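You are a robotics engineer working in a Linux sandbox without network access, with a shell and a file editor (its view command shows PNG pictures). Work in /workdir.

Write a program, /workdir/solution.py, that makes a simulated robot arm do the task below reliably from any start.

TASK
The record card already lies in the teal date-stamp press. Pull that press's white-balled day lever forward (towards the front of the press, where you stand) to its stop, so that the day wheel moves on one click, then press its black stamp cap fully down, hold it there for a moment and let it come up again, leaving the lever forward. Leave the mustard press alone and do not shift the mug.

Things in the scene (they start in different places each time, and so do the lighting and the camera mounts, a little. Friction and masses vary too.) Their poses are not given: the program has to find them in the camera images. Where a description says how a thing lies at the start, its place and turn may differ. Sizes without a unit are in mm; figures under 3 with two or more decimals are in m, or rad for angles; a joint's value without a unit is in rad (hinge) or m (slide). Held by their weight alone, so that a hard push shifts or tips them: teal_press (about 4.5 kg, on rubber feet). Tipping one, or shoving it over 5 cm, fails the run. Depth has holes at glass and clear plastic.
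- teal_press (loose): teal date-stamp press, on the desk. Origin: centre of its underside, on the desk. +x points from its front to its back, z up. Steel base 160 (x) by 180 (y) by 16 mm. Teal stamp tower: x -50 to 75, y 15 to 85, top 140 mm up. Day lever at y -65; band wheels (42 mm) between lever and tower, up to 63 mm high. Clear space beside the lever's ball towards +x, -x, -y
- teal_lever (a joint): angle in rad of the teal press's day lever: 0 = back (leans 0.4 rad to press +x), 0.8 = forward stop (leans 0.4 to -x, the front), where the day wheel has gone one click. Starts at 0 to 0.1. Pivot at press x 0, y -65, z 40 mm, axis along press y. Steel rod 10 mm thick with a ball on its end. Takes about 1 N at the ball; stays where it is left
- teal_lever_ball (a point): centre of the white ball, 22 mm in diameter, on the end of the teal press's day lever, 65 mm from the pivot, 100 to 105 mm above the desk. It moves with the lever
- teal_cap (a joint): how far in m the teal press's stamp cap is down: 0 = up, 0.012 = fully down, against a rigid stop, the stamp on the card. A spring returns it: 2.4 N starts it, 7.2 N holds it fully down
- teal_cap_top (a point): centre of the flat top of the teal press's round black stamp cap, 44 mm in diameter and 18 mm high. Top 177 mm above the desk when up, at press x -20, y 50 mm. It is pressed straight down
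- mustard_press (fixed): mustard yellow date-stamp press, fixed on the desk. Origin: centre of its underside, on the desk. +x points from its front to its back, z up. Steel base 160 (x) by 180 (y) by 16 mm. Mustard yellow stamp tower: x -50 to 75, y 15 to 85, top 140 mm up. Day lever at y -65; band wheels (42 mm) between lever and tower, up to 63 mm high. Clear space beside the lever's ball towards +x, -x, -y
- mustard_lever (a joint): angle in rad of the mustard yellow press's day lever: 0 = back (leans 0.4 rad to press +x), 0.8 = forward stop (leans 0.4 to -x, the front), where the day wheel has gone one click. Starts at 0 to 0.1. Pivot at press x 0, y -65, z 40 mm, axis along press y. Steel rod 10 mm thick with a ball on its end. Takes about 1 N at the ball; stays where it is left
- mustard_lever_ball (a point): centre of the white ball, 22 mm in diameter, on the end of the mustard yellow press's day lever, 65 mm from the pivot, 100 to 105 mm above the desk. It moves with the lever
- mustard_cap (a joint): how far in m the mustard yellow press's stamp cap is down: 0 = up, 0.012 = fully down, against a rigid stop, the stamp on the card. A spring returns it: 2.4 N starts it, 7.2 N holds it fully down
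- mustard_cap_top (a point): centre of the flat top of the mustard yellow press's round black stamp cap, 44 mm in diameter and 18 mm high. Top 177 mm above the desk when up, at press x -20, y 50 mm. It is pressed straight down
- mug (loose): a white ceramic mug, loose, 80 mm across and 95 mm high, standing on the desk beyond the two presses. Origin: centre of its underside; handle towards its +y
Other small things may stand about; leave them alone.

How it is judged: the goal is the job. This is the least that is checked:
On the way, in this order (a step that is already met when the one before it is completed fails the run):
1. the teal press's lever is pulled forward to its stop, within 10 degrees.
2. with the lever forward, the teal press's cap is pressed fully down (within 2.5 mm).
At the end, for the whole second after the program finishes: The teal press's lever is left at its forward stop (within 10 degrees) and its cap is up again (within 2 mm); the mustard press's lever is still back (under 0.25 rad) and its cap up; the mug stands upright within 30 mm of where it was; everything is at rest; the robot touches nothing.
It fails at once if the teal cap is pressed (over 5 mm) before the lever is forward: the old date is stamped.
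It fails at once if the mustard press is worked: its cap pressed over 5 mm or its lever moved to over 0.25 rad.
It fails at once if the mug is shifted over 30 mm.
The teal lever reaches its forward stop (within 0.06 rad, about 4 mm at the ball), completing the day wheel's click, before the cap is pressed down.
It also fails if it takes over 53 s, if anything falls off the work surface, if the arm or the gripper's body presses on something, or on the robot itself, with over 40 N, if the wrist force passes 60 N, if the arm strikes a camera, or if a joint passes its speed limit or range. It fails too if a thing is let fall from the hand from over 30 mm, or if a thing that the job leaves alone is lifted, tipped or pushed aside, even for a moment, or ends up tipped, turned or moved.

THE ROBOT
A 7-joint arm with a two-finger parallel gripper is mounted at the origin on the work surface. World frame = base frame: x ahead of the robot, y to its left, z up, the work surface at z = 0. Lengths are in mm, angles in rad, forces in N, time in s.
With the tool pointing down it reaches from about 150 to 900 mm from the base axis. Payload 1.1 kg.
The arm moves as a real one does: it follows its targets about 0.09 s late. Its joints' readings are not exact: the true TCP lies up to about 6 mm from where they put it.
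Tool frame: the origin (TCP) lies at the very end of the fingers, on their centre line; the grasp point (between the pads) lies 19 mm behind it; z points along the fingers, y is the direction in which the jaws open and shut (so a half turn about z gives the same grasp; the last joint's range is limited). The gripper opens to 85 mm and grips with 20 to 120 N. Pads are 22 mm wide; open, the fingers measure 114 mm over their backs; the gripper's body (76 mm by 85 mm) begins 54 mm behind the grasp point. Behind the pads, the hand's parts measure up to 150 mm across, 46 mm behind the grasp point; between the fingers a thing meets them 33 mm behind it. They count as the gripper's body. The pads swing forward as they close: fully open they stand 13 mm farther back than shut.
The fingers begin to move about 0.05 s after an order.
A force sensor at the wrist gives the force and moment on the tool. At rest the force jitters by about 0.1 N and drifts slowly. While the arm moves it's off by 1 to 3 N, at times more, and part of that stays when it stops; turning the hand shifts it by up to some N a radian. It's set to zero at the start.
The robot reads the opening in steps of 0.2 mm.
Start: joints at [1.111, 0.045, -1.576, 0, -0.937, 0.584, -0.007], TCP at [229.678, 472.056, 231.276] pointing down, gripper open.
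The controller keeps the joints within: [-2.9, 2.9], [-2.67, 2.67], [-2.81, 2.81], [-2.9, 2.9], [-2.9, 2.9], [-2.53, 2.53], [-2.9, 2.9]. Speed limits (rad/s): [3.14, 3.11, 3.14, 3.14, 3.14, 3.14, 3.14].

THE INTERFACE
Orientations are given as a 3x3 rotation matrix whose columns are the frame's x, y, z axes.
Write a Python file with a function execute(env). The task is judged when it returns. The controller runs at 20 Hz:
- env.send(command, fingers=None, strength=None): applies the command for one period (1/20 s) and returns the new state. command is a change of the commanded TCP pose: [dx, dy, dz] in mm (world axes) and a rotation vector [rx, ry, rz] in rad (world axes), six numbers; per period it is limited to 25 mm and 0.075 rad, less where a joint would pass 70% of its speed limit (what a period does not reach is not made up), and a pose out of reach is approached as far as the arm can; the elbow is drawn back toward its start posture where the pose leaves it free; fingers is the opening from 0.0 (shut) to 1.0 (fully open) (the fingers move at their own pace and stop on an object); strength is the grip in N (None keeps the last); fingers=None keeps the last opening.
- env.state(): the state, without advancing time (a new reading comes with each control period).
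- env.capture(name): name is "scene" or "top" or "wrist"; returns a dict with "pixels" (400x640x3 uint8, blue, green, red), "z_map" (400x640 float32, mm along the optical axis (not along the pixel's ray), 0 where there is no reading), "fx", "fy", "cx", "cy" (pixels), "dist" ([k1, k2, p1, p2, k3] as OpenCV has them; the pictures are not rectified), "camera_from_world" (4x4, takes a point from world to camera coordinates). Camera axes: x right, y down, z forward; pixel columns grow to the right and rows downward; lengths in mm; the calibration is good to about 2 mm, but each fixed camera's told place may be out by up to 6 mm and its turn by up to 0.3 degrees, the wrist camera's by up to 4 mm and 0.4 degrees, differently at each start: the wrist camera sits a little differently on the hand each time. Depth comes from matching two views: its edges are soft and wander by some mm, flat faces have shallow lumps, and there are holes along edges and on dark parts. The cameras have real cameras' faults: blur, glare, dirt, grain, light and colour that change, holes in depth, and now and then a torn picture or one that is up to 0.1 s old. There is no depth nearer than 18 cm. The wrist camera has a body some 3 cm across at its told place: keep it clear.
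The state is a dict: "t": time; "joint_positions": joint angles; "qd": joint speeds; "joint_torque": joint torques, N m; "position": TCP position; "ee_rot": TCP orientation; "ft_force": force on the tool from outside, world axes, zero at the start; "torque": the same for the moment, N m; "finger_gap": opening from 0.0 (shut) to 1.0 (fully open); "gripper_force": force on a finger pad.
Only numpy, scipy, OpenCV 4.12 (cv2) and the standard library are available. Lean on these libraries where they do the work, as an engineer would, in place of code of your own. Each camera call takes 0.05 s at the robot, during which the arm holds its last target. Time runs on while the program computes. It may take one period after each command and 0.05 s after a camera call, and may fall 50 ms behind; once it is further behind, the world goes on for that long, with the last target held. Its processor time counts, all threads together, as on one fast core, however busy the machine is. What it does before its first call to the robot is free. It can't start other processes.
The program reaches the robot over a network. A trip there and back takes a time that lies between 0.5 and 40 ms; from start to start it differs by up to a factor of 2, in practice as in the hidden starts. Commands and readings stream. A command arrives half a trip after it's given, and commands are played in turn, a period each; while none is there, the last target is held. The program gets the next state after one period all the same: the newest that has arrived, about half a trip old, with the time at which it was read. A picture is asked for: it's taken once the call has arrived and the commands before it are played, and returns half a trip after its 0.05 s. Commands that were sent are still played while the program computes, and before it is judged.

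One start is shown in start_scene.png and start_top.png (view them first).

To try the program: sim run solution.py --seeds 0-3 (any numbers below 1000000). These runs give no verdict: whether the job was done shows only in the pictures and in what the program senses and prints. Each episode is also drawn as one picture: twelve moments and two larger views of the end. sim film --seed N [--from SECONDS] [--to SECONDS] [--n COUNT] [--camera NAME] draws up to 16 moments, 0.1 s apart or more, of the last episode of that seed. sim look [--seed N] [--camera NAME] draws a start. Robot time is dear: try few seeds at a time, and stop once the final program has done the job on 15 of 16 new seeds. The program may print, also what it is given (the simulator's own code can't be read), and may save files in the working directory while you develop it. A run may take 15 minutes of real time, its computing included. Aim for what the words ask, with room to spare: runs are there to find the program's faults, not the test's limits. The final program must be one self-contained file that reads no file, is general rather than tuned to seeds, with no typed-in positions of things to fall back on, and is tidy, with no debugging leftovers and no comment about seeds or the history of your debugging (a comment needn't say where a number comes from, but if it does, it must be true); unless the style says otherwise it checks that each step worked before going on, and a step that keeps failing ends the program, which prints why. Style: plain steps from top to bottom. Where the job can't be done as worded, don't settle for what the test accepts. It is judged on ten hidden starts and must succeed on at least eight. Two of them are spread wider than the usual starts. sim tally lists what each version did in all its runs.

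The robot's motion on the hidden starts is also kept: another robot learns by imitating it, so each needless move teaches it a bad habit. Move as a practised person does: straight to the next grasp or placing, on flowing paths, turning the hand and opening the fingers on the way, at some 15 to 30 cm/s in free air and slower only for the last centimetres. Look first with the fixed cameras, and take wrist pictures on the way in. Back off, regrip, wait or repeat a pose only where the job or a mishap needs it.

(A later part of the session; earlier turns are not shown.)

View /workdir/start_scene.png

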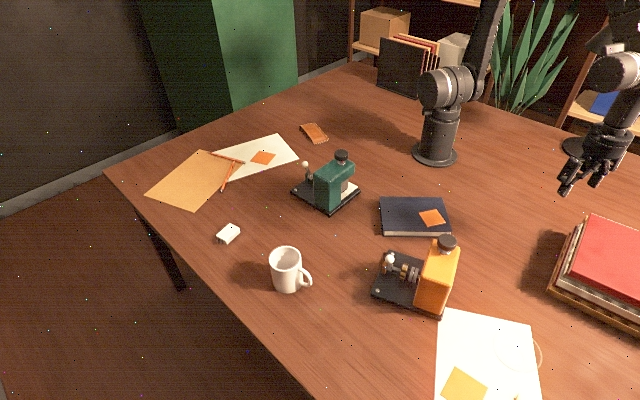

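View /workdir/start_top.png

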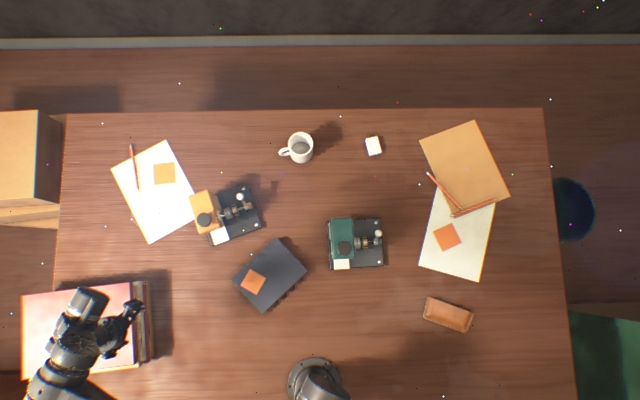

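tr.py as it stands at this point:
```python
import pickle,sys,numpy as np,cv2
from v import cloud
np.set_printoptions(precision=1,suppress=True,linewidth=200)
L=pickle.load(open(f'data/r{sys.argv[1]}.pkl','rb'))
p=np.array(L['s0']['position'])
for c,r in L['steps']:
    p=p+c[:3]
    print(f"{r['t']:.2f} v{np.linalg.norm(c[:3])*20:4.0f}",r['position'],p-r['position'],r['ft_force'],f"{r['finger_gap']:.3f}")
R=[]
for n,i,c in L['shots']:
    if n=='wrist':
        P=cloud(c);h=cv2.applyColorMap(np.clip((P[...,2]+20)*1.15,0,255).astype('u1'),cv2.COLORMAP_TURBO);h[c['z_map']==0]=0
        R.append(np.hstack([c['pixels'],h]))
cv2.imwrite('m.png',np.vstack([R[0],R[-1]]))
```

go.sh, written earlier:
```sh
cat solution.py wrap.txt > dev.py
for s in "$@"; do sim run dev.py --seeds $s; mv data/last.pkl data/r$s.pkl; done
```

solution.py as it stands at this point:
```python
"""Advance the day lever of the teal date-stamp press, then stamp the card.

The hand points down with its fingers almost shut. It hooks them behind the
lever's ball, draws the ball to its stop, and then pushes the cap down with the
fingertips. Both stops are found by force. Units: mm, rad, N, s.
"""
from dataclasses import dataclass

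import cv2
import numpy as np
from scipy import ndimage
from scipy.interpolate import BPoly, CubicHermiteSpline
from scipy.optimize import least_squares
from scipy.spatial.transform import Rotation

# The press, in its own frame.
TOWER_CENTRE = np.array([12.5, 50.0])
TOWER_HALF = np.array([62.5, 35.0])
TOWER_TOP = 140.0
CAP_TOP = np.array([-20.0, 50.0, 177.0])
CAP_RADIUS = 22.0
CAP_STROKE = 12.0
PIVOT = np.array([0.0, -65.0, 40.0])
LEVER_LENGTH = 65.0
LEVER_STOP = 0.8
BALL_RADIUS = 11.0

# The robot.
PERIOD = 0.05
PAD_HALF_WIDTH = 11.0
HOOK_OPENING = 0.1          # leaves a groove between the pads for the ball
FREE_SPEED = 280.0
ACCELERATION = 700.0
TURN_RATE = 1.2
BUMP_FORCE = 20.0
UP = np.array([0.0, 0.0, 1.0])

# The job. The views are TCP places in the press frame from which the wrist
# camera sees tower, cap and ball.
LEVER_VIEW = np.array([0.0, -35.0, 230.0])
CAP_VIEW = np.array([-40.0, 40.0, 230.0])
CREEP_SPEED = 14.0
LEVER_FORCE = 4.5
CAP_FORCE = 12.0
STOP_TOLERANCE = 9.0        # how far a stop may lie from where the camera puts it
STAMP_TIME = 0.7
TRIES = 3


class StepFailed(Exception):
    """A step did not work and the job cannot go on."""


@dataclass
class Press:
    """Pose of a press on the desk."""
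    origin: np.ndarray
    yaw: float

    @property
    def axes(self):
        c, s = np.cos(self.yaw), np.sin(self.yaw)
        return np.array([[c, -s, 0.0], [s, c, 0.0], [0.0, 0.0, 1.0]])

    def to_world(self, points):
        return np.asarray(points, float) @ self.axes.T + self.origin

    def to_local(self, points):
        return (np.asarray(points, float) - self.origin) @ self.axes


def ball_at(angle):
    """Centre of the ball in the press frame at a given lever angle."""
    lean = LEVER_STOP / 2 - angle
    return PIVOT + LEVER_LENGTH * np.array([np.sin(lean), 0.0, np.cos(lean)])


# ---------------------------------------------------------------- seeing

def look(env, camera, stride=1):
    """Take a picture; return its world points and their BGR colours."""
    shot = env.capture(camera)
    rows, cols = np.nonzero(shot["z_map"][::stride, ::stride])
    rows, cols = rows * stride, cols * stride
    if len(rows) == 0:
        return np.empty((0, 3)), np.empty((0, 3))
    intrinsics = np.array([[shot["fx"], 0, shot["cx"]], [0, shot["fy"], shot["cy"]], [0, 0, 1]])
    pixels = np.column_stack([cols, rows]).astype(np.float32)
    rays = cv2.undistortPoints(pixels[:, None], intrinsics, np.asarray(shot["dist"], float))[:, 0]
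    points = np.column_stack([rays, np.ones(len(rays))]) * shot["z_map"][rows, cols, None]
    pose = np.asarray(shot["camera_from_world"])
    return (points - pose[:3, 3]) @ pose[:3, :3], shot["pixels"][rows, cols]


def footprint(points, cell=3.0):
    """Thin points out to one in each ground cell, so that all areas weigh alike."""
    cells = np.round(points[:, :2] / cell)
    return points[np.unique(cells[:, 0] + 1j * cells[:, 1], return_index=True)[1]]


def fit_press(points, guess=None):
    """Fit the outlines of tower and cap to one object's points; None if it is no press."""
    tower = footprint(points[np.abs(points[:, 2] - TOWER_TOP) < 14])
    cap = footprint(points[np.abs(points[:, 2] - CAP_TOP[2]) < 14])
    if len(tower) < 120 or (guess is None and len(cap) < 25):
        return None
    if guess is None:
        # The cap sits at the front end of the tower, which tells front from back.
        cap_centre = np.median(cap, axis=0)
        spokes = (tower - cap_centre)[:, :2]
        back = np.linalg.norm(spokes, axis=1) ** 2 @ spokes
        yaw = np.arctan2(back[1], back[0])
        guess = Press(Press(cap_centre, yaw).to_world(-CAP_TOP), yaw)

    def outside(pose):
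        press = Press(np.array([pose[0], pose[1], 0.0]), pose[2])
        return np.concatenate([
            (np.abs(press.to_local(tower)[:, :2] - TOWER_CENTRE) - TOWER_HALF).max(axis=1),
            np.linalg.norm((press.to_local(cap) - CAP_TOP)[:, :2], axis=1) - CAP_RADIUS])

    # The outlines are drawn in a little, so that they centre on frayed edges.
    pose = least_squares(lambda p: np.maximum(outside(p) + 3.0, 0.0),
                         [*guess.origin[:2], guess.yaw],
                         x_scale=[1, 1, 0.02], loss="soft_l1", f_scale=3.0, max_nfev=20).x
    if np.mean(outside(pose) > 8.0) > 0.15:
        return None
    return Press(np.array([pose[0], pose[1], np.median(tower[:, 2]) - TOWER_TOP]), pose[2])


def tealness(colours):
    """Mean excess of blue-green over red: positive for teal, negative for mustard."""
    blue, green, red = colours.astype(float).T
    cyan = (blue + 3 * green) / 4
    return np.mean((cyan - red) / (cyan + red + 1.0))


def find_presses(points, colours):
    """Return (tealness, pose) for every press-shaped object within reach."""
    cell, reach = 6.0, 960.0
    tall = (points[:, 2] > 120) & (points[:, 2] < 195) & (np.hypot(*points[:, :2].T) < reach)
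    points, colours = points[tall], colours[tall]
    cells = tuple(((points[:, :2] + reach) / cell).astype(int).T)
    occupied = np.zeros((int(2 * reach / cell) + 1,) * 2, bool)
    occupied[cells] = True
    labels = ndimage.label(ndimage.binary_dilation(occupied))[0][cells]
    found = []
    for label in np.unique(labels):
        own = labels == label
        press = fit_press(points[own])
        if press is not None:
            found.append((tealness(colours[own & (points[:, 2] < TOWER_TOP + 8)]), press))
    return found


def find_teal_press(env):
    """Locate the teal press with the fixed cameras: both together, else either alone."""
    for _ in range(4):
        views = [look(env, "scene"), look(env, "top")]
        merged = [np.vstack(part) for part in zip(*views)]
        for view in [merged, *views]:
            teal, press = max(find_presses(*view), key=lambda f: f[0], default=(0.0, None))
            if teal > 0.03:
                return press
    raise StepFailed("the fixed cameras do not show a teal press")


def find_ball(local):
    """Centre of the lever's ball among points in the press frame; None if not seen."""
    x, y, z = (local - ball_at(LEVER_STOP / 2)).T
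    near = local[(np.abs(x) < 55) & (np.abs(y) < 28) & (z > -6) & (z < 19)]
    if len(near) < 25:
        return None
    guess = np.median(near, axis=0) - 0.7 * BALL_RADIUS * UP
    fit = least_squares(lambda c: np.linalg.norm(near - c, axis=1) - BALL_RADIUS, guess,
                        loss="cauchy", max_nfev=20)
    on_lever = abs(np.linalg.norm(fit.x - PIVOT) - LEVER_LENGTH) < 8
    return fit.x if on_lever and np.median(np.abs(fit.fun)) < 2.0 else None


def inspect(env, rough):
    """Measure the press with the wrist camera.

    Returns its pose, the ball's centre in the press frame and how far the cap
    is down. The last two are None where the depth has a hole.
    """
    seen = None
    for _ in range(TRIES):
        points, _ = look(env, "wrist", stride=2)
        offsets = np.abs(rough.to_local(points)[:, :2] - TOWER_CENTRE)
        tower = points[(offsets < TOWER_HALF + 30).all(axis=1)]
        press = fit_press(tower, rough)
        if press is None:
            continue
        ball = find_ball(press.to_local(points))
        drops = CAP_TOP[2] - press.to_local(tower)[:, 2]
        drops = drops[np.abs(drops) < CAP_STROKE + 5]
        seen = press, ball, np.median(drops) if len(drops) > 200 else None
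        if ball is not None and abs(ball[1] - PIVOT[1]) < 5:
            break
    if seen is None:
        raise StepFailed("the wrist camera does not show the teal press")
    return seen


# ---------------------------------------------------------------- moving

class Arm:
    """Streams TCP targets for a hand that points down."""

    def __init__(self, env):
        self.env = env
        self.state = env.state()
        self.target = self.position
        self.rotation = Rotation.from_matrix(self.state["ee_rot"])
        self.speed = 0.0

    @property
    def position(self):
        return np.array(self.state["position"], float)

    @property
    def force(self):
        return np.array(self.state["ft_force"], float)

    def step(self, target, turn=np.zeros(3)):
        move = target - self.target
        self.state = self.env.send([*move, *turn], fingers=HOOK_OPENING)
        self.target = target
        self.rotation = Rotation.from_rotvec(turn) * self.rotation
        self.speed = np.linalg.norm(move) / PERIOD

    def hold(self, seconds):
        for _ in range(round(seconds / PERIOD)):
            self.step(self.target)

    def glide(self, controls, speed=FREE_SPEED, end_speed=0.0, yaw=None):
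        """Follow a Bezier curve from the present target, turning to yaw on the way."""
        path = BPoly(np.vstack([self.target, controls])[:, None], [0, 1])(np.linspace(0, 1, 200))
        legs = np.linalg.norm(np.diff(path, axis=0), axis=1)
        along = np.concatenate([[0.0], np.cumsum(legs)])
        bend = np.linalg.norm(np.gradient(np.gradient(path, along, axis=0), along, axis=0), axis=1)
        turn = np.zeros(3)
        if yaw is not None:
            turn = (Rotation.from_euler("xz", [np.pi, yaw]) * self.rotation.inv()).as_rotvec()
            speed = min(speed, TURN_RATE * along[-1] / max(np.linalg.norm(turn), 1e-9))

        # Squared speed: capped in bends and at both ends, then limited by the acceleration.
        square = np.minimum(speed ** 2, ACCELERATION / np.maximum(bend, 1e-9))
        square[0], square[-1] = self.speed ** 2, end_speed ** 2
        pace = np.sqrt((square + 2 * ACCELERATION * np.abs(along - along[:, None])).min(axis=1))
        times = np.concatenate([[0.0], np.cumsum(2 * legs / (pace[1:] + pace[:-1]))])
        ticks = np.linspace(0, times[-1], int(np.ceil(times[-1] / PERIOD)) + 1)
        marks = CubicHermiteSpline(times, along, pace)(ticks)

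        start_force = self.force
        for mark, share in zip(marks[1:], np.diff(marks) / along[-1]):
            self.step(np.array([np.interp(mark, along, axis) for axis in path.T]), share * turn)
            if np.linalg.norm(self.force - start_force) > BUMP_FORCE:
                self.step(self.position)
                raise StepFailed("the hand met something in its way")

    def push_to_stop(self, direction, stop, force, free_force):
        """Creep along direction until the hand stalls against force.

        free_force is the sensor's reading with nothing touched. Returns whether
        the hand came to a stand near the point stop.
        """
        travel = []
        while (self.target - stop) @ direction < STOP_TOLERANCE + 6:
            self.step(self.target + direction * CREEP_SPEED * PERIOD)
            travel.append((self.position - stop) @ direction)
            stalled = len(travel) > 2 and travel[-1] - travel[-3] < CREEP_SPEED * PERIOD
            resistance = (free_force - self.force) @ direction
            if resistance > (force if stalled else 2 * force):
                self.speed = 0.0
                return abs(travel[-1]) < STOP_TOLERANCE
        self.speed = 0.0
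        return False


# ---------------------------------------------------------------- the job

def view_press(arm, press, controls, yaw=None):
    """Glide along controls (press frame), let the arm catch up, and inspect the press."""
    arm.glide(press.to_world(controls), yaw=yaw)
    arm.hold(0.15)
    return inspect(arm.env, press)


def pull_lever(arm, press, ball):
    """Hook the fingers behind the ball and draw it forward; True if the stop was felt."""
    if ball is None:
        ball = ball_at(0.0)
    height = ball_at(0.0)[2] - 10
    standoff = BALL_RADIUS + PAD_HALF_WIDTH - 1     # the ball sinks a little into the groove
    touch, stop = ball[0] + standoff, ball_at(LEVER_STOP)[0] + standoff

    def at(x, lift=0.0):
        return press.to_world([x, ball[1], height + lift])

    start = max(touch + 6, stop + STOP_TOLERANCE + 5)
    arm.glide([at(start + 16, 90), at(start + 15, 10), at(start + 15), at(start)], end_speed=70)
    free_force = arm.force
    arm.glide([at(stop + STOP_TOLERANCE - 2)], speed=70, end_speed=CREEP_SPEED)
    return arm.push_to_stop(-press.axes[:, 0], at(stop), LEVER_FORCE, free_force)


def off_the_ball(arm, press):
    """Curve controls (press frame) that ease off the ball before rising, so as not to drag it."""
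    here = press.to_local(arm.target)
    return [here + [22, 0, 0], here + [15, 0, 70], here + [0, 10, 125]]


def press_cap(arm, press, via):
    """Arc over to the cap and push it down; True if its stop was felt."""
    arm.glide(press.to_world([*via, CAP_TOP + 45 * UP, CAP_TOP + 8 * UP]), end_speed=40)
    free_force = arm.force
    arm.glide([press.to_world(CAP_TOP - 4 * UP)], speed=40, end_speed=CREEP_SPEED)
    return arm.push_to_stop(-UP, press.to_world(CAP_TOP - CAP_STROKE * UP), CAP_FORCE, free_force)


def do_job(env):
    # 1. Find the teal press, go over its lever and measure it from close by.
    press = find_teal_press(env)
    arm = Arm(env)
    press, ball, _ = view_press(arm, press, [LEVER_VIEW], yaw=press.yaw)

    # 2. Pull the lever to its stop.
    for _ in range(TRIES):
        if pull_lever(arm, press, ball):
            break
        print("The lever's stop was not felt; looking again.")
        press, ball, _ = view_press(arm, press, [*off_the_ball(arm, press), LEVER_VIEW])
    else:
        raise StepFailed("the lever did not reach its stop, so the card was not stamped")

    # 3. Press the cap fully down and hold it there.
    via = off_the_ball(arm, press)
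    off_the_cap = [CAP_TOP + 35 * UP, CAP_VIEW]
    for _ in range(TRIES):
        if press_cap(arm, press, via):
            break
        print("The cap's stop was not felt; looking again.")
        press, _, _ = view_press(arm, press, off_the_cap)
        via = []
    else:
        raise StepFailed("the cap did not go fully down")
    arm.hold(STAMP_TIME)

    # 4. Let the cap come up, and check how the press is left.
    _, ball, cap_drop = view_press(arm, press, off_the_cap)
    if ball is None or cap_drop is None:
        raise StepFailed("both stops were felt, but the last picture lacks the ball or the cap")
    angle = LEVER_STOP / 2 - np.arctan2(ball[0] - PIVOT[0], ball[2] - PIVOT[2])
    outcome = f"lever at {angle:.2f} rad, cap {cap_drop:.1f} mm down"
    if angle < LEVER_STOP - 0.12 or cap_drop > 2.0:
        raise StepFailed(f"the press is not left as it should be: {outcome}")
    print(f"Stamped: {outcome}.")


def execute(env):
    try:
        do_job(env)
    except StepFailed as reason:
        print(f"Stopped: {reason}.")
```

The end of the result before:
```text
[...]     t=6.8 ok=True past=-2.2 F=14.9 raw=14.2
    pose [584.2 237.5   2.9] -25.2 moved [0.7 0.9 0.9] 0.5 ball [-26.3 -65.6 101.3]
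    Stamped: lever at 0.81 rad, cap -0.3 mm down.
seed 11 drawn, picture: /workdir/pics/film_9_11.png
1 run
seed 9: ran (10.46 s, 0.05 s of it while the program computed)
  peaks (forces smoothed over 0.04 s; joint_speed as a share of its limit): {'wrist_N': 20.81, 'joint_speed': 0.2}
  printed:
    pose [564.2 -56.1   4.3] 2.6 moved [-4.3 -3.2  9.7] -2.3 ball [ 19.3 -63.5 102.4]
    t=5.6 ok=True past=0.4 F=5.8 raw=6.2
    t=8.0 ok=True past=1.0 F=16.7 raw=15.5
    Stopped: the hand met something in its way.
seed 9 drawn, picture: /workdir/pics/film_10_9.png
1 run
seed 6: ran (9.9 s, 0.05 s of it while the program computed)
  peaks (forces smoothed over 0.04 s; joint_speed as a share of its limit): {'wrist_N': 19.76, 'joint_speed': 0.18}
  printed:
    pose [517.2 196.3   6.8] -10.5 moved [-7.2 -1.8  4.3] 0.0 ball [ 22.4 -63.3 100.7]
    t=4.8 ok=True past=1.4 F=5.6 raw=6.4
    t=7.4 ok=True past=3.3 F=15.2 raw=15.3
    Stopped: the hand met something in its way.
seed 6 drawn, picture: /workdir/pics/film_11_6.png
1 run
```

```bash
cd /workdir; python3 tr.py 9 | tail -30 | head -18; python3 - <<'E'
s=open('solution.py').read()
def rep(a,b):
    global s
    assert s.count(a)==1,a
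    s=s.replace(a,b)
rep('start_force = self.force','force_limit = np.linalg.norm(self.force) + BUMP_FORCE')
rep('np.linalg.norm(self.force - start_force) > BUMP_FORCE','np.linalg.norm(self.force) > force_limit')
rep('CREEP_SPEED = 14.0','CREEP_SPEED = 12.0')
rep('CAP_FORCE = 12.0','CAP_FORCE = 11.0')
rep('teal > 0.03','teal > 0.01')
open('solution.py','w').write(s)
E
bash go.sh 9 6 12
```

```text
7.69 v  14 [542.3  -6.1 171.9] [-0.3 -0.9 -2.3] [-1.7  1.4  5.2] 0.099
7.74 v  14 [542.3  -6.1 171.2] [-0.3 -0.9 -2.3] [-1.4  1.8  5.7] 0.099
7.79 v  14 [542.3  -6.1 170.6] [-0.3 -0.9 -2.3] [-1.4  1.7  5.7] 0.099
7.84 v  14 [542.3  -6.1 169.9] [-0.3 -0.9 -2.4] [-1.3  2.   5.7] 0.099
7.89 v  14 [542.3  -6.1 169.3] [-0.3 -0.9 -2.4] [-1.8  2.   5.7] 0.099
7.94 v  14 [542.3  -6.1 168.6] [-0.3 -0.9 -2.5] [-1.8  2.   6.5] 0.099
7.99 v  14 [542.3  -6.1 168.4] [-0.4 -0.9 -2.9] [-3.6  2.1 15.5] 0.099
8.04 v  14 [542.4  -6.1 168.4] [-0.4 -0.9 -3.6] [-4.   2.2 15.5] 0.099
8.09 v   0 [542.4  -6.1 168.3] [-0.4 -0.9 -3.6] [-4.9  2.2 19. ] 0.099
8.14 v   0 [542.4  -6.1 168.3] [-0.4 -0.9 -3.5] [-5.3  2.4 19.8] 0.099
8.19 v   0 [542.4  -6.1 168.3] [-0.4 -0.9 -3.5] [-5.3  2.3 19.9] 0.099
8.24 v   0 [542.4  -6.1 168.3] [-0.4 -0.9 -3.5] [-5.1  2.6 19.9] 0.099
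8.29 v   0 [542.4  -6.1 168.3] [-0.4 -0.9 -3.5] [-5.2  2.2 20. ] 0.099
8.34 v   0 [542.4  -6.1 168.3] [-0.4 -0.9 -3.5] [-5.2  2.3 20. ] 0.099
8.39 v   0 [542.4  -6.1 168.3] [-0.4 -0.9 -3.5] [-5.3  2.3 19.8] 0.099
8.44 v   0 [542.4  -6.1 168.3] [-0.4 -0.9 -3.5] [-5.4  2.3 19.8] 0.099
8.49 v   0 [542.4  -6.1 168.3] [-0.4 -0.9 -3.5] [-5.4  2.2 19.8] 0.099
8.54 v   0 [542.4  -6.1 168.3] [-0.4 -0.9 -3.5] [-5.4  2.2 19.9] 0.099
seed 9: ran (11.16 s)
  peaks (forces smoothed over 0.04 s; joint_speed as a share of its limit): {'wrist_N': 17.9, 'joint_speed': 0.2}
  printed:
    pose [564.5 -55.9   4.4] 2.7 moved [-4.1 -3.1  9.7] -2.2 ball [ 18.9 -63.4 102.6]
    t=5.7 ok=True past=0.9 F=5.8 raw=6.2
    t=8.2 ok=True past=1.0 F=14.8 raw=14.0
    pose [564.5 -54.9   4.3] 3.4 moved [ 0.   1.  -0.1] 0.7 ball [-27.3 -64.9 100.4]
    Stamped: lever at 0.83 rad, cap -0.3 mm down.
seed 9 drawn, picture: /workdir/pics/film_12_9.png
1 run
seed 6: ran (10.56 s)
  peaks (forces smoothed over 0.04 s; joint_speed as a share of its limit): {'wrist_N': 18.4, 'joint_speed': 0.18}
  printed:
    pose [516.9 196.3   6.8] -10.7 moved [-7.5 -1.7  4.3] -0.1 ball [ 23.1 -63.1 100.6]
    t=4.9 ok=True past=0.9 F=5.1 raw=5.4
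    t=7.6 ok=True past=3.2 F=11.8 raw=14.3
    pose [517.1 197.4   6.9] -10.1 moved [0.2 1.  0.1] 0.6 ball [-27.1 -64.  100.7]
    Stamped: lever at 0.82 rad, cap -0.2 mm down.
seed 6 drawn, picture: /workdir/pics/film_13_6.png
1 run
seed 12: ran (11.9 s)
  peaks (forces smoothed over 0.04 s; joint_speed as a share of its limit): {'wrist_N': 18.7, 'joint_speed': 0.22}
  printed:
    pose [ 582.3 -281.7    5.1] -33.2 moved [-0.3 -5.7  5.4] -0.2 ball [ 17.4 -63.5 102.6]
    t=6.4 ok=True past=1.8 F=5.0 raw=5.8
    t=9.0 ok=True past=1.1 F=12.1 raw=14.1
    pose [ 583.1 -281.5    4.9] -32.5 moved [ 0.8  0.2 -0.2] 0.7 ball [-28.3 -65.4 100.5]
    Stamped: lever at 0.84 rad, cap -0.6 mm down.
seed 12 drawn, picture: /workdir/pics/film_14_12.png
1 run
```

```bash
cd /workdir; cat solution.py wrap.txt > fault.py; cat >> fault.py <<'E'
_pl,_pc=pull_lever,press_cap
N=[0,0]
def pull_lever(a,p,b):
    N[0]+=1
    return _pl(a,p,b+[0,-32,0] if N[0]==1 else None)
def press_cap(a,p,v):
    N[1]+=1
    return _pc(a,Press(p.origin+[0,0,20],p.yaw) if N[1]==1 else p,v)
E
sim run fault.py --seeds 5; cat solution.py
```

```text
seed 5: ran (19.98 s, 0.05 s of it while the program computed)
  peaks (forces smoothed over 0.04 s; joint_speed as a share of its limit): {'wrist_N': 15.74, 'joint_speed': 0.2}
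  printed:
    pose [ 581.1 -111.4    2.1] -19.3 moved [-1.3 -1.1  1.2] 0.1 ball [ 22.8 -63.1 101.3]
    t=7.0 ok=False past=14.1 F=-1.0 raw=0.6
    The lever's stop was not felt; looking again.
    pose [ 581.1 -111.2    2.1] -19.3 moved [-0.   0.1  0. ] 0.0 ball [ 22.4 -63.1 101.6]
    t=11.0 ok=True past=2.5 F=5.5 raw=6.1
    t=14.6 ok=False past=13.5 F=4.4 raw=5.3
    The cap's stop was not felt; looking again.
    pose [ 581.3 -110.6    2.1] -18.3 moved [0.2 0.7 0. ] 1.0 ball [-27.5 -64.1 101.2]
    t=17.1 ok=True past=-1.5 F=13.8 raw=13.7
    pose [ 581.4 -110.3    2.1] -18.7 moved [0.1 0.3 0. ] -0.4 ball [-27.3 -64.7 101. ]
    Stamped: lever at 0.82 rad, cap -0.3 mm down.
seed 5 drawn, picture: /workdir/pics/film_15_5.png
1 run
"""Advance the day lever of the teal date-stamp press, then stamp the card.

The hand points down with its fingers almost shut. It hooks them behind the
lever's ball, draws the ball to its stop, and then pushes the cap down with the
fingertips. Both stops are found by force. Units: mm, rad, N, s.
"""
from dataclasses import dataclass

import cv2
import numpy as np
from scipy import ndimage
from scipy.interpolate import BPoly, CubicHermiteSpline
from scipy.optimize import least_squares
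from scipy.spatial.transform import Rotation

# The press, in its own frame.
TOWER_CENTRE = np.array([12.5, 50.0])
TOWER_HALF = np.array([62.5, 35.0])
TOWER_TOP = 140.0
CAP_TOP = np.array([-20.0, 50.0, 177.0])
CAP_RADIUS = 22.0
CAP_STROKE = 12.0
PIVOT = np.array([0.0, -65.0, 40.0])
LEVER_LENGTH = 65.0
LEVER_STOP = 0.8
BALL_RADIUS = 11.0

# The robot.
PERIOD = 0.05
PAD_HALF_WIDTH = 11.0
HOOK_OPENING = 0.1          # leaves a groove between the pads for the ball
FREE_SPEED = 280.0
ACCELERATION = 700.0
TURN_RATE = 1.2
BUMP_FORCE = 20.0
UP = np.array([0.0, 0.0, 1.0])

# The job. The views are TCP places in the press frame from which the wrist
# camera sees tower, cap and ball.
LEVER_VIEW = np.array([0.0, -35.0, 230.0])
CAP_VIEW = np.array([-40.0, 40.0, 230.0])
CREEP_SPEED = 12.0
LEVER_FORCE = 4.5
CAP_FORCE = 11.0
STOP_TOLERANCE = 9.0        # how far a stop may lie from where the camera puts it
STAMP_TIME = 0.7
TRIES = 3


class StepFailed(Exception):
    """A step did not work and the job cannot go on."""


@dataclass
class Press:
    """Pose of a press on the desk."""
    origin: np.ndarray
    yaw: float

    @property
    def axes(self):
        c, s = np.cos(self.yaw), np.sin(self.yaw)
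        return np.array([[c, -s, 0.0], [s, c, 0.0], [0.0, 0.0, 1.0]])

    def to_world(self, points):
        return np.asarray(points, float) @ self.axes.T + self.origin

    def to_local(self, points):
        return (np.asarray(points, float) - self.origin) @ self.axes


def ball_at(angle):
    """Centre of the ball in the press frame at a given lever angle."""
    lean = LEVER_STOP / 2 - angle
    return PIVOT + LEVER_LENGTH * np.array([np.sin(lean), 0.0, np.cos(lean)])


# ---------------------------------------------------------------- seeing

def look(env, camera, stride=1):
    """Take a picture; return its world points and their BGR colours."""
    shot = env.capture(camera)
    rows, cols = np.nonzero(shot["z_map"][::stride, ::stride])
    rows, cols = rows * stride, cols * stride
    if len(rows) == 0:
        return np.empty((0, 3)), np.empty((0, 3))
    intrinsics = np.array([[shot["fx"], 0, shot["cx"]], [0, shot["fy"], shot["cy"]], [0, 0, 1]])
    pixels = np.column_stack([cols, rows]).astype(np.float32)
    rays = cv2.undistortPoints(pixels[:, None], intrinsics, np.asarray(shot["dist"], float))[:, 0]
    points = np.column_stack([rays, np.ones(len(rays))]) * shot["z_map"][rows, cols, None]
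    pose = np.asarray(shot["camera_from_world"])
    return (points - pose[:3, 3]) @ pose[:3, :3], shot["pixels"][rows, cols]


def footprint(points, cell=3.0):
    """Thin points out to one in each ground cell, so that all areas weigh alike."""
    cells = np.round(points[:, :2] / cell)
    return points[np.unique(cells[:, 0] + 1j * cells[:, 1], return_index=True)[1]]


def fit_press(points, guess=None):
    """Fit the outlines of tower and cap to one object's points; None if it is no press."""
    tower = footprint(points[np.abs(points[:, 2] - TOWER_TOP) < 14])
    cap = footprint(points[np.abs(points[:, 2] - CAP_TOP[2]) < 14])
    if len(tower) < 120 or (guess is None and len(cap) < 25):
        return None
    if guess is None:
        # The cap sits at the front end of the tower, which tells front from back.
        cap_centre = np.median(cap, axis=0)
        spokes = (tower - cap_centre)[:, :2]
        back = np.linalg.norm(spokes, axis=1) ** 2 @ spokes
        yaw = np.arctan2(back[1], back[0])
        guess = Press(Press(cap_centre, yaw).to_world(-CAP_TOP), yaw)

    def outside(pose):
        press = Press(np.array([pose[0], pose[1], 0.0]), pose[2])
        return np.concatenate([
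            (np.abs(press.to_local(tower)[:, :2] - TOWER_CENTRE) - TOWER_HALF).max(axis=1),
            np.linalg.norm((press.to_local(cap) - CAP_TOP)[:, :2], axis=1) - CAP_RADIUS])

    # The outlines are drawn in a little, so that they centre on frayed edges.
    pose = least_squares(lambda p: np.maximum(outside(p) + 3.0, 0.0),
                         [*guess.origin[:2], guess.yaw],
                         x_scale=[1, 1, 0.02], loss="soft_l1", f_scale=3.0, max_nfev=20).x
    if np.mean(outside(pose) > 8.0) > 0.15:
        return None
    return Press(np.array([pose[0], pose[1], np.median(tower[:, 2]) - TOWER_TOP]), pose[2])


def tealness(colours):
    """Mean excess of blue-green over red: positive for teal, negative for mustard."""
    blue, green, red = colours.astype(float).T
    cyan = (blue + 3 * green) / 4
    return np.mean((cyan - red) / (cyan + red + 1.0))


def find_presses(points, colours):
    """Return (tealness, pose) for every press-shaped object within reach."""
    cell, reach = 6.0, 960.0
    tall = (points[:, 2] > 120) & (points[:, 2] < 195) & (np.hypot(*points[:, :2].T) < reach)
    points, colours = points[tall], colours[tall]
    cells = tuple(((points[:, :2] + reach) / cell).astype(int).T)
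    occupied = np.zeros((int(2 * reach / cell) + 1,) * 2, bool)
    occupied[cells] = True
    labels = ndimage.label(ndimage.binary_dilation(occupied))[0][cells]
    found = []
    for label in np.unique(labels):
        own = labels == label
        press = fit_press(points[own])
        if press is not None:
            found.append((tealness(colours[own & (points[:, 2] < TOWER_TOP + 8)]), press))
    return found


def find_teal_press(env):
    """Locate the teal press with the fixed cameras: both together, else either alone."""
    for _ in range(4):
        views = [look(env, "scene"), look(env, "top")]
        merged = [np.vstack(part) for part in zip(*views)]
        for view in [merged, *views]:
            teal, press = max(find_presses(*view), key=lambda f: f[0], default=(0.0, None))
            if teal > 0.01:
                return press
    raise StepFailed("the fixed cameras do not show a teal press")


def find_ball(local):
    """Centre of the lever's ball among points in the press frame; None if not seen."""
    x, y, z = (local - ball_at(LEVER_STOP / 2)).T
    near = local[(np.abs(x) < 55) & (np.abs(y) < 28) & (z > -6) & (z < 19)]
    if len(near) < 25:
        return None
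    guess = np.median(near, axis=0) - 0.7 * BALL_RADIUS * UP
    fit = least_squares(lambda c: np.linalg.norm(near - c, axis=1) - BALL_RADIUS, guess,
                        loss="cauchy", max_nfev=20)
    on_lever = abs(np.linalg.norm(fit.x - PIVOT) - LEVER_LENGTH) < 8
    return fit.x if on_lever and np.median(np.abs(fit.fun)) < 2.0 else None


def inspect(env, rough):
    """Measure the press with the wrist camera.

    Returns its pose, the ball's centre in the press frame and how far the cap
    is down. The last two are None where the depth has a hole.
    """
    seen = None
    for _ in range(TRIES):
        points, _ = look(env, "wrist", stride=2)
        offsets = np.abs(rough.to_local(points)[:, :2] - TOWER_CENTRE)
        tower = points[(offsets < TOWER_HALF + 30).all(axis=1)]
        press = fit_press(tower, rough)
        if press is None:
            continue
        ball = find_ball(press.to_local(points))
        drops = CAP_TOP[2] - press.to_local(tower)[:, 2]
        drops = drops[np.abs(drops) < CAP_STROKE + 5]
        seen = press, ball, np.median(drops) if len(drops) > 200 else None
        if ball is not None and abs(ball[1] - PIVOT[1]) < 5:
            break
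    if seen is None:
        raise StepFailed("the wrist camera does not show the teal press")
    return seen


# ---------------------------------------------------------------- moving

class Arm:
    """Streams TCP targets for a hand that points down."""

    def __init__(self, env):
        self.env = env
        self.state = env.state()
        self.target = self.position
        self.rotation = Rotation.from_matrix(self.state["ee_rot"])
        self.speed = 0.0

    @property
    def position(self):
        return np.array(self.state["position"], float)

    @property
    def force(self):
        return np.array(self.state["ft_force"], float)

    def step(self, target, turn=np.zeros(3)):
        move = target - self.target
        self.state = self.env.send([*move, *turn], fingers=HOOK_OPENING)
        self.target = target
        self.rotation = Rotation.from_rotvec(turn) * self.rotation
        self.speed = np.linalg.norm(move) / PERIOD

    def hold(self, seconds):
        for _ in range(round(seconds / PERIOD)):
            self.step(self.target)

    def glide(self, controls, speed=FREE_SPEED, end_speed=0.0, yaw=None):
        """Follow a Bezier curve from the present target, turning to yaw on the way."""
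        path = BPoly(np.vstack([self.target, controls])[:, None], [0, 1])(np.linspace(0, 1, 200))
        legs = np.linalg.norm(np.diff(path, axis=0), axis=1)
        along = np.concatenate([[0.0], np.cumsum(legs)])
        bend = np.linalg.norm(np.gradient(np.gradient(path, along, axis=0), along, axis=0), axis=1)
        turn = np.zeros(3)
        if yaw is not None:
            turn = (Rotation.from_euler("xz", [np.pi, yaw]) * self.rotation.inv()).as_rotvec()
            speed = min(speed, TURN_RATE * along[-1] / max(np.linalg.norm(turn), 1e-9))

        # Squared speed: capped in bends and at both ends, then limited by the acceleration.
        square = np.minimum(speed ** 2, ACCELERATION / np.maximum(bend, 1e-9))
        square[0], square[-1] = self.speed ** 2, end_speed ** 2
        pace = np.sqrt((square + 2 * ACCELERATION * np.abs(along - along[:, None])).min(axis=1))
        times = np.concatenate([[0.0], np.cumsum(2 * legs / (pace[1:] + pace[:-1]))])
        ticks = np.linspace(0, times[-1], int(np.ceil(times[-1] / PERIOD)) + 1)
        marks = CubicHermiteSpline(times, along, pace)(ticks)

        force_limit = np.linalg.norm(self.force) + BUMP_FORCE
        for mark, share in zip(marks[1:], np.diff(marks) / along[-1]):
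            self.step(np.array([np.interp(mark, along, axis) for axis in path.T]), share * turn)
            if np.linalg.norm(self.force) > force_limit:
                self.step(self.position)
                raise StepFailed("the hand met something in its way")

    def push_to_stop(self, direction, stop, force, free_force):
        """Creep along direction until the hand stalls against force.

        free_force is the sensor's reading with nothing touched. Returns whether
        the hand came to a stand near the point stop.
        """
        travel = []
        while (self.target - stop) @ direction < STOP_TOLERANCE + 6:
            self.step(self.target + direction * CREEP_SPEED * PERIOD)
            travel.append((self.position - stop) @ direction)
            stalled = len(travel) > 2 and travel[-1] - travel[-3] < CREEP_SPEED * PERIOD
            resistance = (free_force - self.force) @ direction
            if resistance > (force if stalled else 2 * force):
                self.speed = 0.0
                return abs(travel[-1]) < STOP_TOLERANCE
        self.speed = 0.0
        return False


# ---------------------------------------------------------------- the job

def view_press(arm, press, controls, yaw=None):
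    """Glide along controls (press frame), let the arm catch up, and inspect the press."""
    arm.glide(press.to_world(controls), yaw=yaw)
    arm.hold(0.15)
    return inspect(arm.env, press)


def pull_lever(arm, press, ball):
    """Hook the fingers behind the ball and draw it forward; True if the stop was felt."""
    if ball is None:
        ball = ball_at(0.0)
    height = ball_at(0.0)[2] - 10
    standoff = BALL_RADIUS + PAD_HALF_WIDTH - 1     # the ball sinks a little into the groove
    touch, stop = ball[0] + standoff, ball_at(LEVER_STOP)[0] + standoff

    def at(x, lift=0.0):
        return press.to_world([x, ball[1], height + lift])

    start = max(touch + 6, stop + STOP_TOLERANCE + 5)
    arm.glide([at(start + 16, 90), at(start + 15, 10), at(start + 15), at(start)], end_speed=70)
    free_force = arm.force
    arm.glide([at(stop + STOP_TOLERANCE - 2)], speed=70, end_speed=CREEP_SPEED)
    return arm.push_to_stop(-press.axes[:, 0], at(stop), LEVER_FORCE, free_force)


def off_the_ball(arm, press):
    """Curve controls (press frame) that ease off the ball before rising, so as not to drag it."""
    here = press.to_local(arm.target)
    return [here + [22, 0, 0], here + [15, 0, 70], here + [0, 10, 125]]


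def press_cap(arm, press, via):
    """Arc over to the cap and push it down; True if its stop was felt."""
    arm.glide(press.to_world([*via, CAP_TOP + 45 * UP, CAP_TOP + 8 * UP]), end_speed=40)
    free_force = arm.force
    arm.glide([press.to_world(CAP_TOP - 4 * UP)], speed=40, end_speed=CREEP_SPEED)
    return arm.push_to_stop(-UP, press.to_world(CAP_TOP - CAP_STROKE * UP), CAP_FORCE, free_force)


def do_job(env):
    # 1. Find the teal press, go over its lever and measure it from close by.
    press = find_teal_press(env)
    arm = Arm(env)
    press, ball, _ = view_press(arm, press, [LEVER_VIEW], yaw=press.yaw)

    # 2. Pull the lever to its stop.
    for _ in range(TRIES):
        if pull_lever(arm, press, ball):
            break
        print("The lever's stop was not felt; looking again.")
        press, ball, _ = view_press(arm, press, [*off_the_ball(arm, press), LEVER_VIEW])
    else:
        raise StepFailed("the lever did not reach its stop, so the card was not stamped")

    # 3. Press the cap fully down and hold it there.
    via = off_the_ball(arm, press)
    off_the_cap = [CAP_TOP + 35 * UP, CAP_VIEW]
    for _ in range(TRIES):
        if press_cap(arm, press, via):
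            break
        print("The cap's stop was not felt; looking again.")
        press, _, _ = view_press(arm, press, off_the_cap)
        via = []
    else:
        raise StepFailed("the cap did not go fully down")
    arm.hold(STAMP_TIME)

    # 4. Let the cap come up, and check how the press is left.
    _, ball, cap_drop = view_press(arm, press, off_the_cap)
    if ball is None or cap_drop is None:
        raise StepFailed("both stops were felt, but the last picture lacks the ball or the cap")
    angle = LEVER_STOP / 2 - np.arctan2(ball[0] - PIVOT[0], ball[2] - PIVOT[2])
    outcome = f"lever at {angle:.2f} rad, cap {cap_drop:.1f} mm down"
    if angle < LEVER_STOP - 0.12 or cap_drop > 2.0:
        raise StepFailed(f"the press is not left as it should be: {outcome}")
    print(f"Stamped: {outcome}.")


def execute(env):
    try:
        do_job(env)
    except StepFailed as reason:
        print(f"Stopped: {reason}.")
```

```bash
cd /workdir; sim run solution.py --seeds 100-103; sim run solution.py --seeds 104-107
```

```text
seed 100: ran (9.82 s, 0.05 s of it while the program computed)
  peaks (forces smoothed over 0.04 s; joint_speed as a share of its limit): {'wrist_N': 19.39, 'joint_speed': 0.18}
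  printed:
    Stamped: lever at 0.83 rad, cap -0.2 mm down.
seed 101: ran (10.5 s, 0.05 s of it while the program computed)
  peaks (forces smoothed over 0.04 s; joint_speed as a share of its limit): {'wrist_N': 16.26, 'joint_speed': 0.17}
  printed:
    Stamped: lever at 0.82 rad, cap -0.5 mm down.
seed 102: ran (9.75 s, 0.05 s of it while the program computed)
  peaks (forces smoothed over 0.04 s; joint_speed as a share of its limit): {'wrist_N': 18.29, 'joint_speed': 0.2}
  printed:
    Stamped: lever at 0.82 rad, cap -0.4 mm down.
seed 103: ran (11.72 s, 0.05 s of it while the program computed)
  peaks (forces smoothed over 0.04 s; joint_speed as a share of its limit): {'wrist_N': 18.28, 'joint_speed': 0.26}
  printed:
    Stamped: lever at 0.82 rad, cap -0.6 mm down.
seed 100 drawn, picture: /workdir/pics/film_19_100.png
seed 101 drawn, picture: /workdir/pics/film_19_101.png
seed 102 drawn, picture: /workdir/pics/film_19_102.png
seed 103 drawn, picture: /workdir/pics/film_19_103.png
4 run
seed 104: ran (10.07 s, 0.06 s of it while the program computed)
  peaks (forces smoothed over 0.04 s; joint_speed as a share of its limit): {'wrist_N': 17.8, 'joint_speed': 0.17}
  printed:
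    Stamped: lever at 0.82 rad, cap -0.2 mm down.
seed 105: ran (10.11 s)
  peaks (forces smoothed over 0.04 s; joint_speed as a share of its limit): {'wrist_N': 17.61, 'joint_speed': 0.17}
  printed:
    Stamped: lever at 0.82 rad, cap -0.4 mm down.
seed 106: ran (11.47 s)
  peaks (forces smoothed over 0.04 s; joint_speed as a share of its limit): {'wrist_N': 19.18, 'joint_speed': 0.21}
  printed:
    Stamped: lever at 0.83 rad, cap -0.3 mm down.
seed 107: ran (10.42 s)
  peaks (forces smoothed over 0.04 s; joint_speed as a share of its limit): {'wrist_N': 18.61, 'joint_speed': 0.19}
  printed:
    Stamped: lever at 0.82 rad, cap -0.1 mm down.
seed 104 drawn, picture: /workdir/pics/film_23_104.png
seed 105 drawn, picture: /workdir/pics/film_23_105.png
seed 106 drawn, picture: /workdir/pics/film_23_106.png
seed 107 drawn, picture: /workdir/pics/film_23_107.png
4 run
```

```bash
cd /workdir; sim run solution.py --seeds 108-111; sim run solution.py --seeds 112-115; sim tally
python3 -c "
import cv2,glob,numpy as np
T=[]
for s in range(100,116):
    I=cv2.imread(glob.glob(f'pics/film_*_{s}.png')[0])
    T.append(np.hstack([I[:225,:300],I[450:675,900:],cv2.resize(I[675:,:600],(300,225))]))
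cv2.imwrite('m.png',np.vstack([np.hstack(T[i:i+2]) for i in range(0,16,2)]))"
```

View /workdir/m.png

```text
seed 108: ran (10.07 s, 0.05 s of it while the program computed)
  peaks (forces smoothed over 0.04 s; joint_speed as a share of its limit): {'wrist_N': 18.64, 'joint_speed': 0.18}
  printed:
    Stamped: lever at 0.82 rad, cap -0.5 mm down.
seed 109: ran (11.42 s)
  peaks (forces smoothed over 0.04 s; joint_speed as a share of its limit): {'wrist_N': 17.79, 'joint_speed': 0.21}
  printed:
    Stamped: lever at 0.81 rad, cap -0.2 mm down.
seed 110: ran (11.25 s, 0.05 s of it while the program computed)
  peaks (forces smoothed over 0.04 s; joint_speed as a share of its limit): {'wrist_N': 17.08, 'joint_speed': 0.19}
  printed:
    Stamped: lever at 0.82 rad, cap -0.3 mm down.
seed 111: ran (10.66 s, 0.05 s of it while the program computed)
  peaks (forces smoothed over 0.04 s; joint_speed as a share of its limit): {'wrist_N': 17.57, 'joint_speed': 0.18}
  printed:
    Stamped: lever at 0.83 rad, cap -0.2 mm down.
seed 108 drawn, picture: /workdir/pics/film_27_108.png
seed 109 drawn, picture: /workdir/pics/film_27_109.png
seed 110 drawn, picture: /workdir/pics/film_27_110.png
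seed 111 drawn, picture: /workdir/pics/film_27_111.png
4 run
seed 112: ran (10.05 s)
  peaks (forces smoothed over 0.04 s; joint_speed as a share of its limit): {'wrist_N': 17.08, 'joint_speed': 0.18}
  printed:
    Stamped: lever at 0.81 rad, cap -0.3 mm down.
seed 113: ran (10.57 s)
  peaks (forces smoothed over 0.04 s; joint_speed as a share of its limit): {'wrist_N': 18.52, 'joint_speed': 0.18}
  printed:
    Stamped: lever at 0.82 rad, cap -0.6 mm down.
seed 114: ran (11.0 s)
  peaks (forces smoothed over 0.04 s; joint_speed as a share of its limit): {'wrist_N': 19.52, 'joint_speed': 0.24}
  printed:
    Stamped: lever at 0.84 rad, cap -0.3 mm down.
seed 115: ran (11.12 s, 0.05 s of it while the program computed)
  peaks (forces smoothed over 0.04 s; joint_speed as a share of its limit): {'wrist_N': 19.71, 'joint_speed': 0.26}
  printed:
    Stamped: lever at 0.83 rad, cap -0.3 mm down.
seed 112 drawn, picture: /workdir/pics/film_31_112.png
seed 113 drawn, picture: /workdir/pics/film_31_113.png
seed 114 drawn, picture: /workdir/pics/film_31_114.png
seed 115 drawn, picture: /workdir/pics/film_31_115.png
4 run
version 1, grab.py: 7 runs, on seeds 2-3,5-6,9-11; peak wrist force 0 N, highest fall 0 mm, largest shift of a thing to be left alone 0 mm
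version 2, dev.py: 1 runs, on seeds 2; peak wrist force 12 N, highest fall 0 mm, largest shift of a thing to be left alone 0 mm
version 3, dev.py: 3 runs, on seeds 6,9,11; peak wrist force 21 N, highest fall 0 mm, largest shift of a thing to be left alone 0 mm
version 4, dev.py: 3 runs, on seeds 6,9,12; peak wrist force 19 N, highest fall 0 mm, largest shift of a thing to be left alone 0 mm
version 5, fault.py: 1 runs, on seeds 5; peak wrist force 16 N, highest fall 0 mm, largest shift of a thing to be left alone 0 mm
version 6, solution.py as it stands: 16 runs, on seeds 100-115; peak wrist force 20 N, highest fall 0 mm, largest shift of a thing to be left alone 0 mm
```

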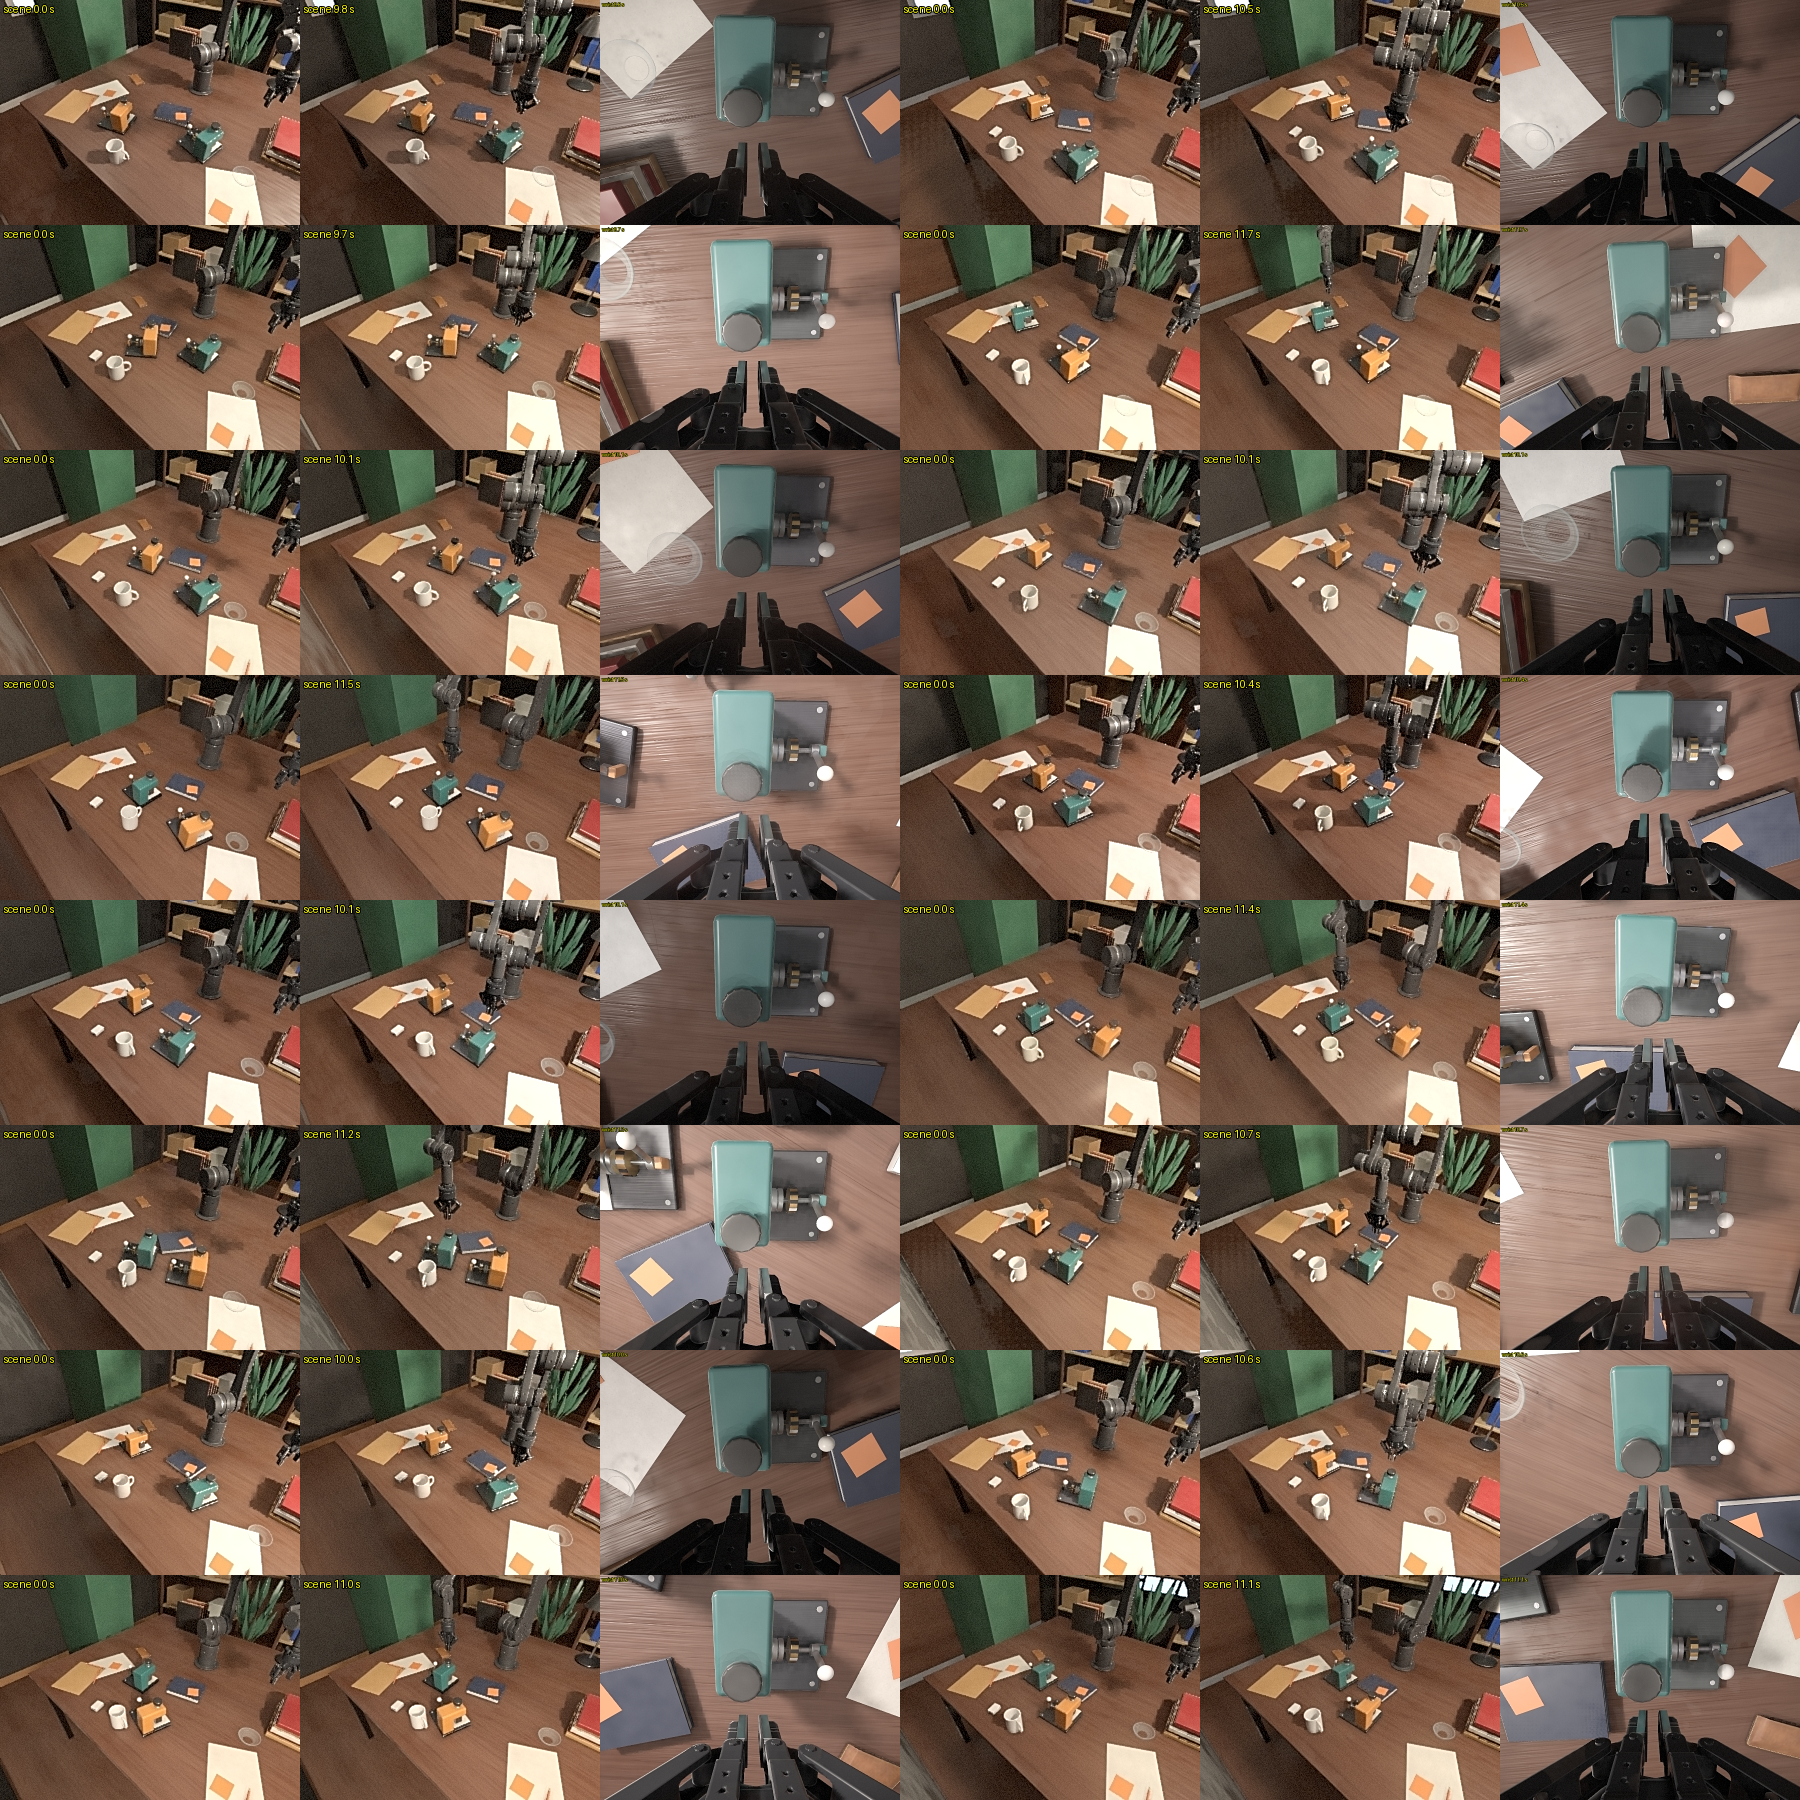

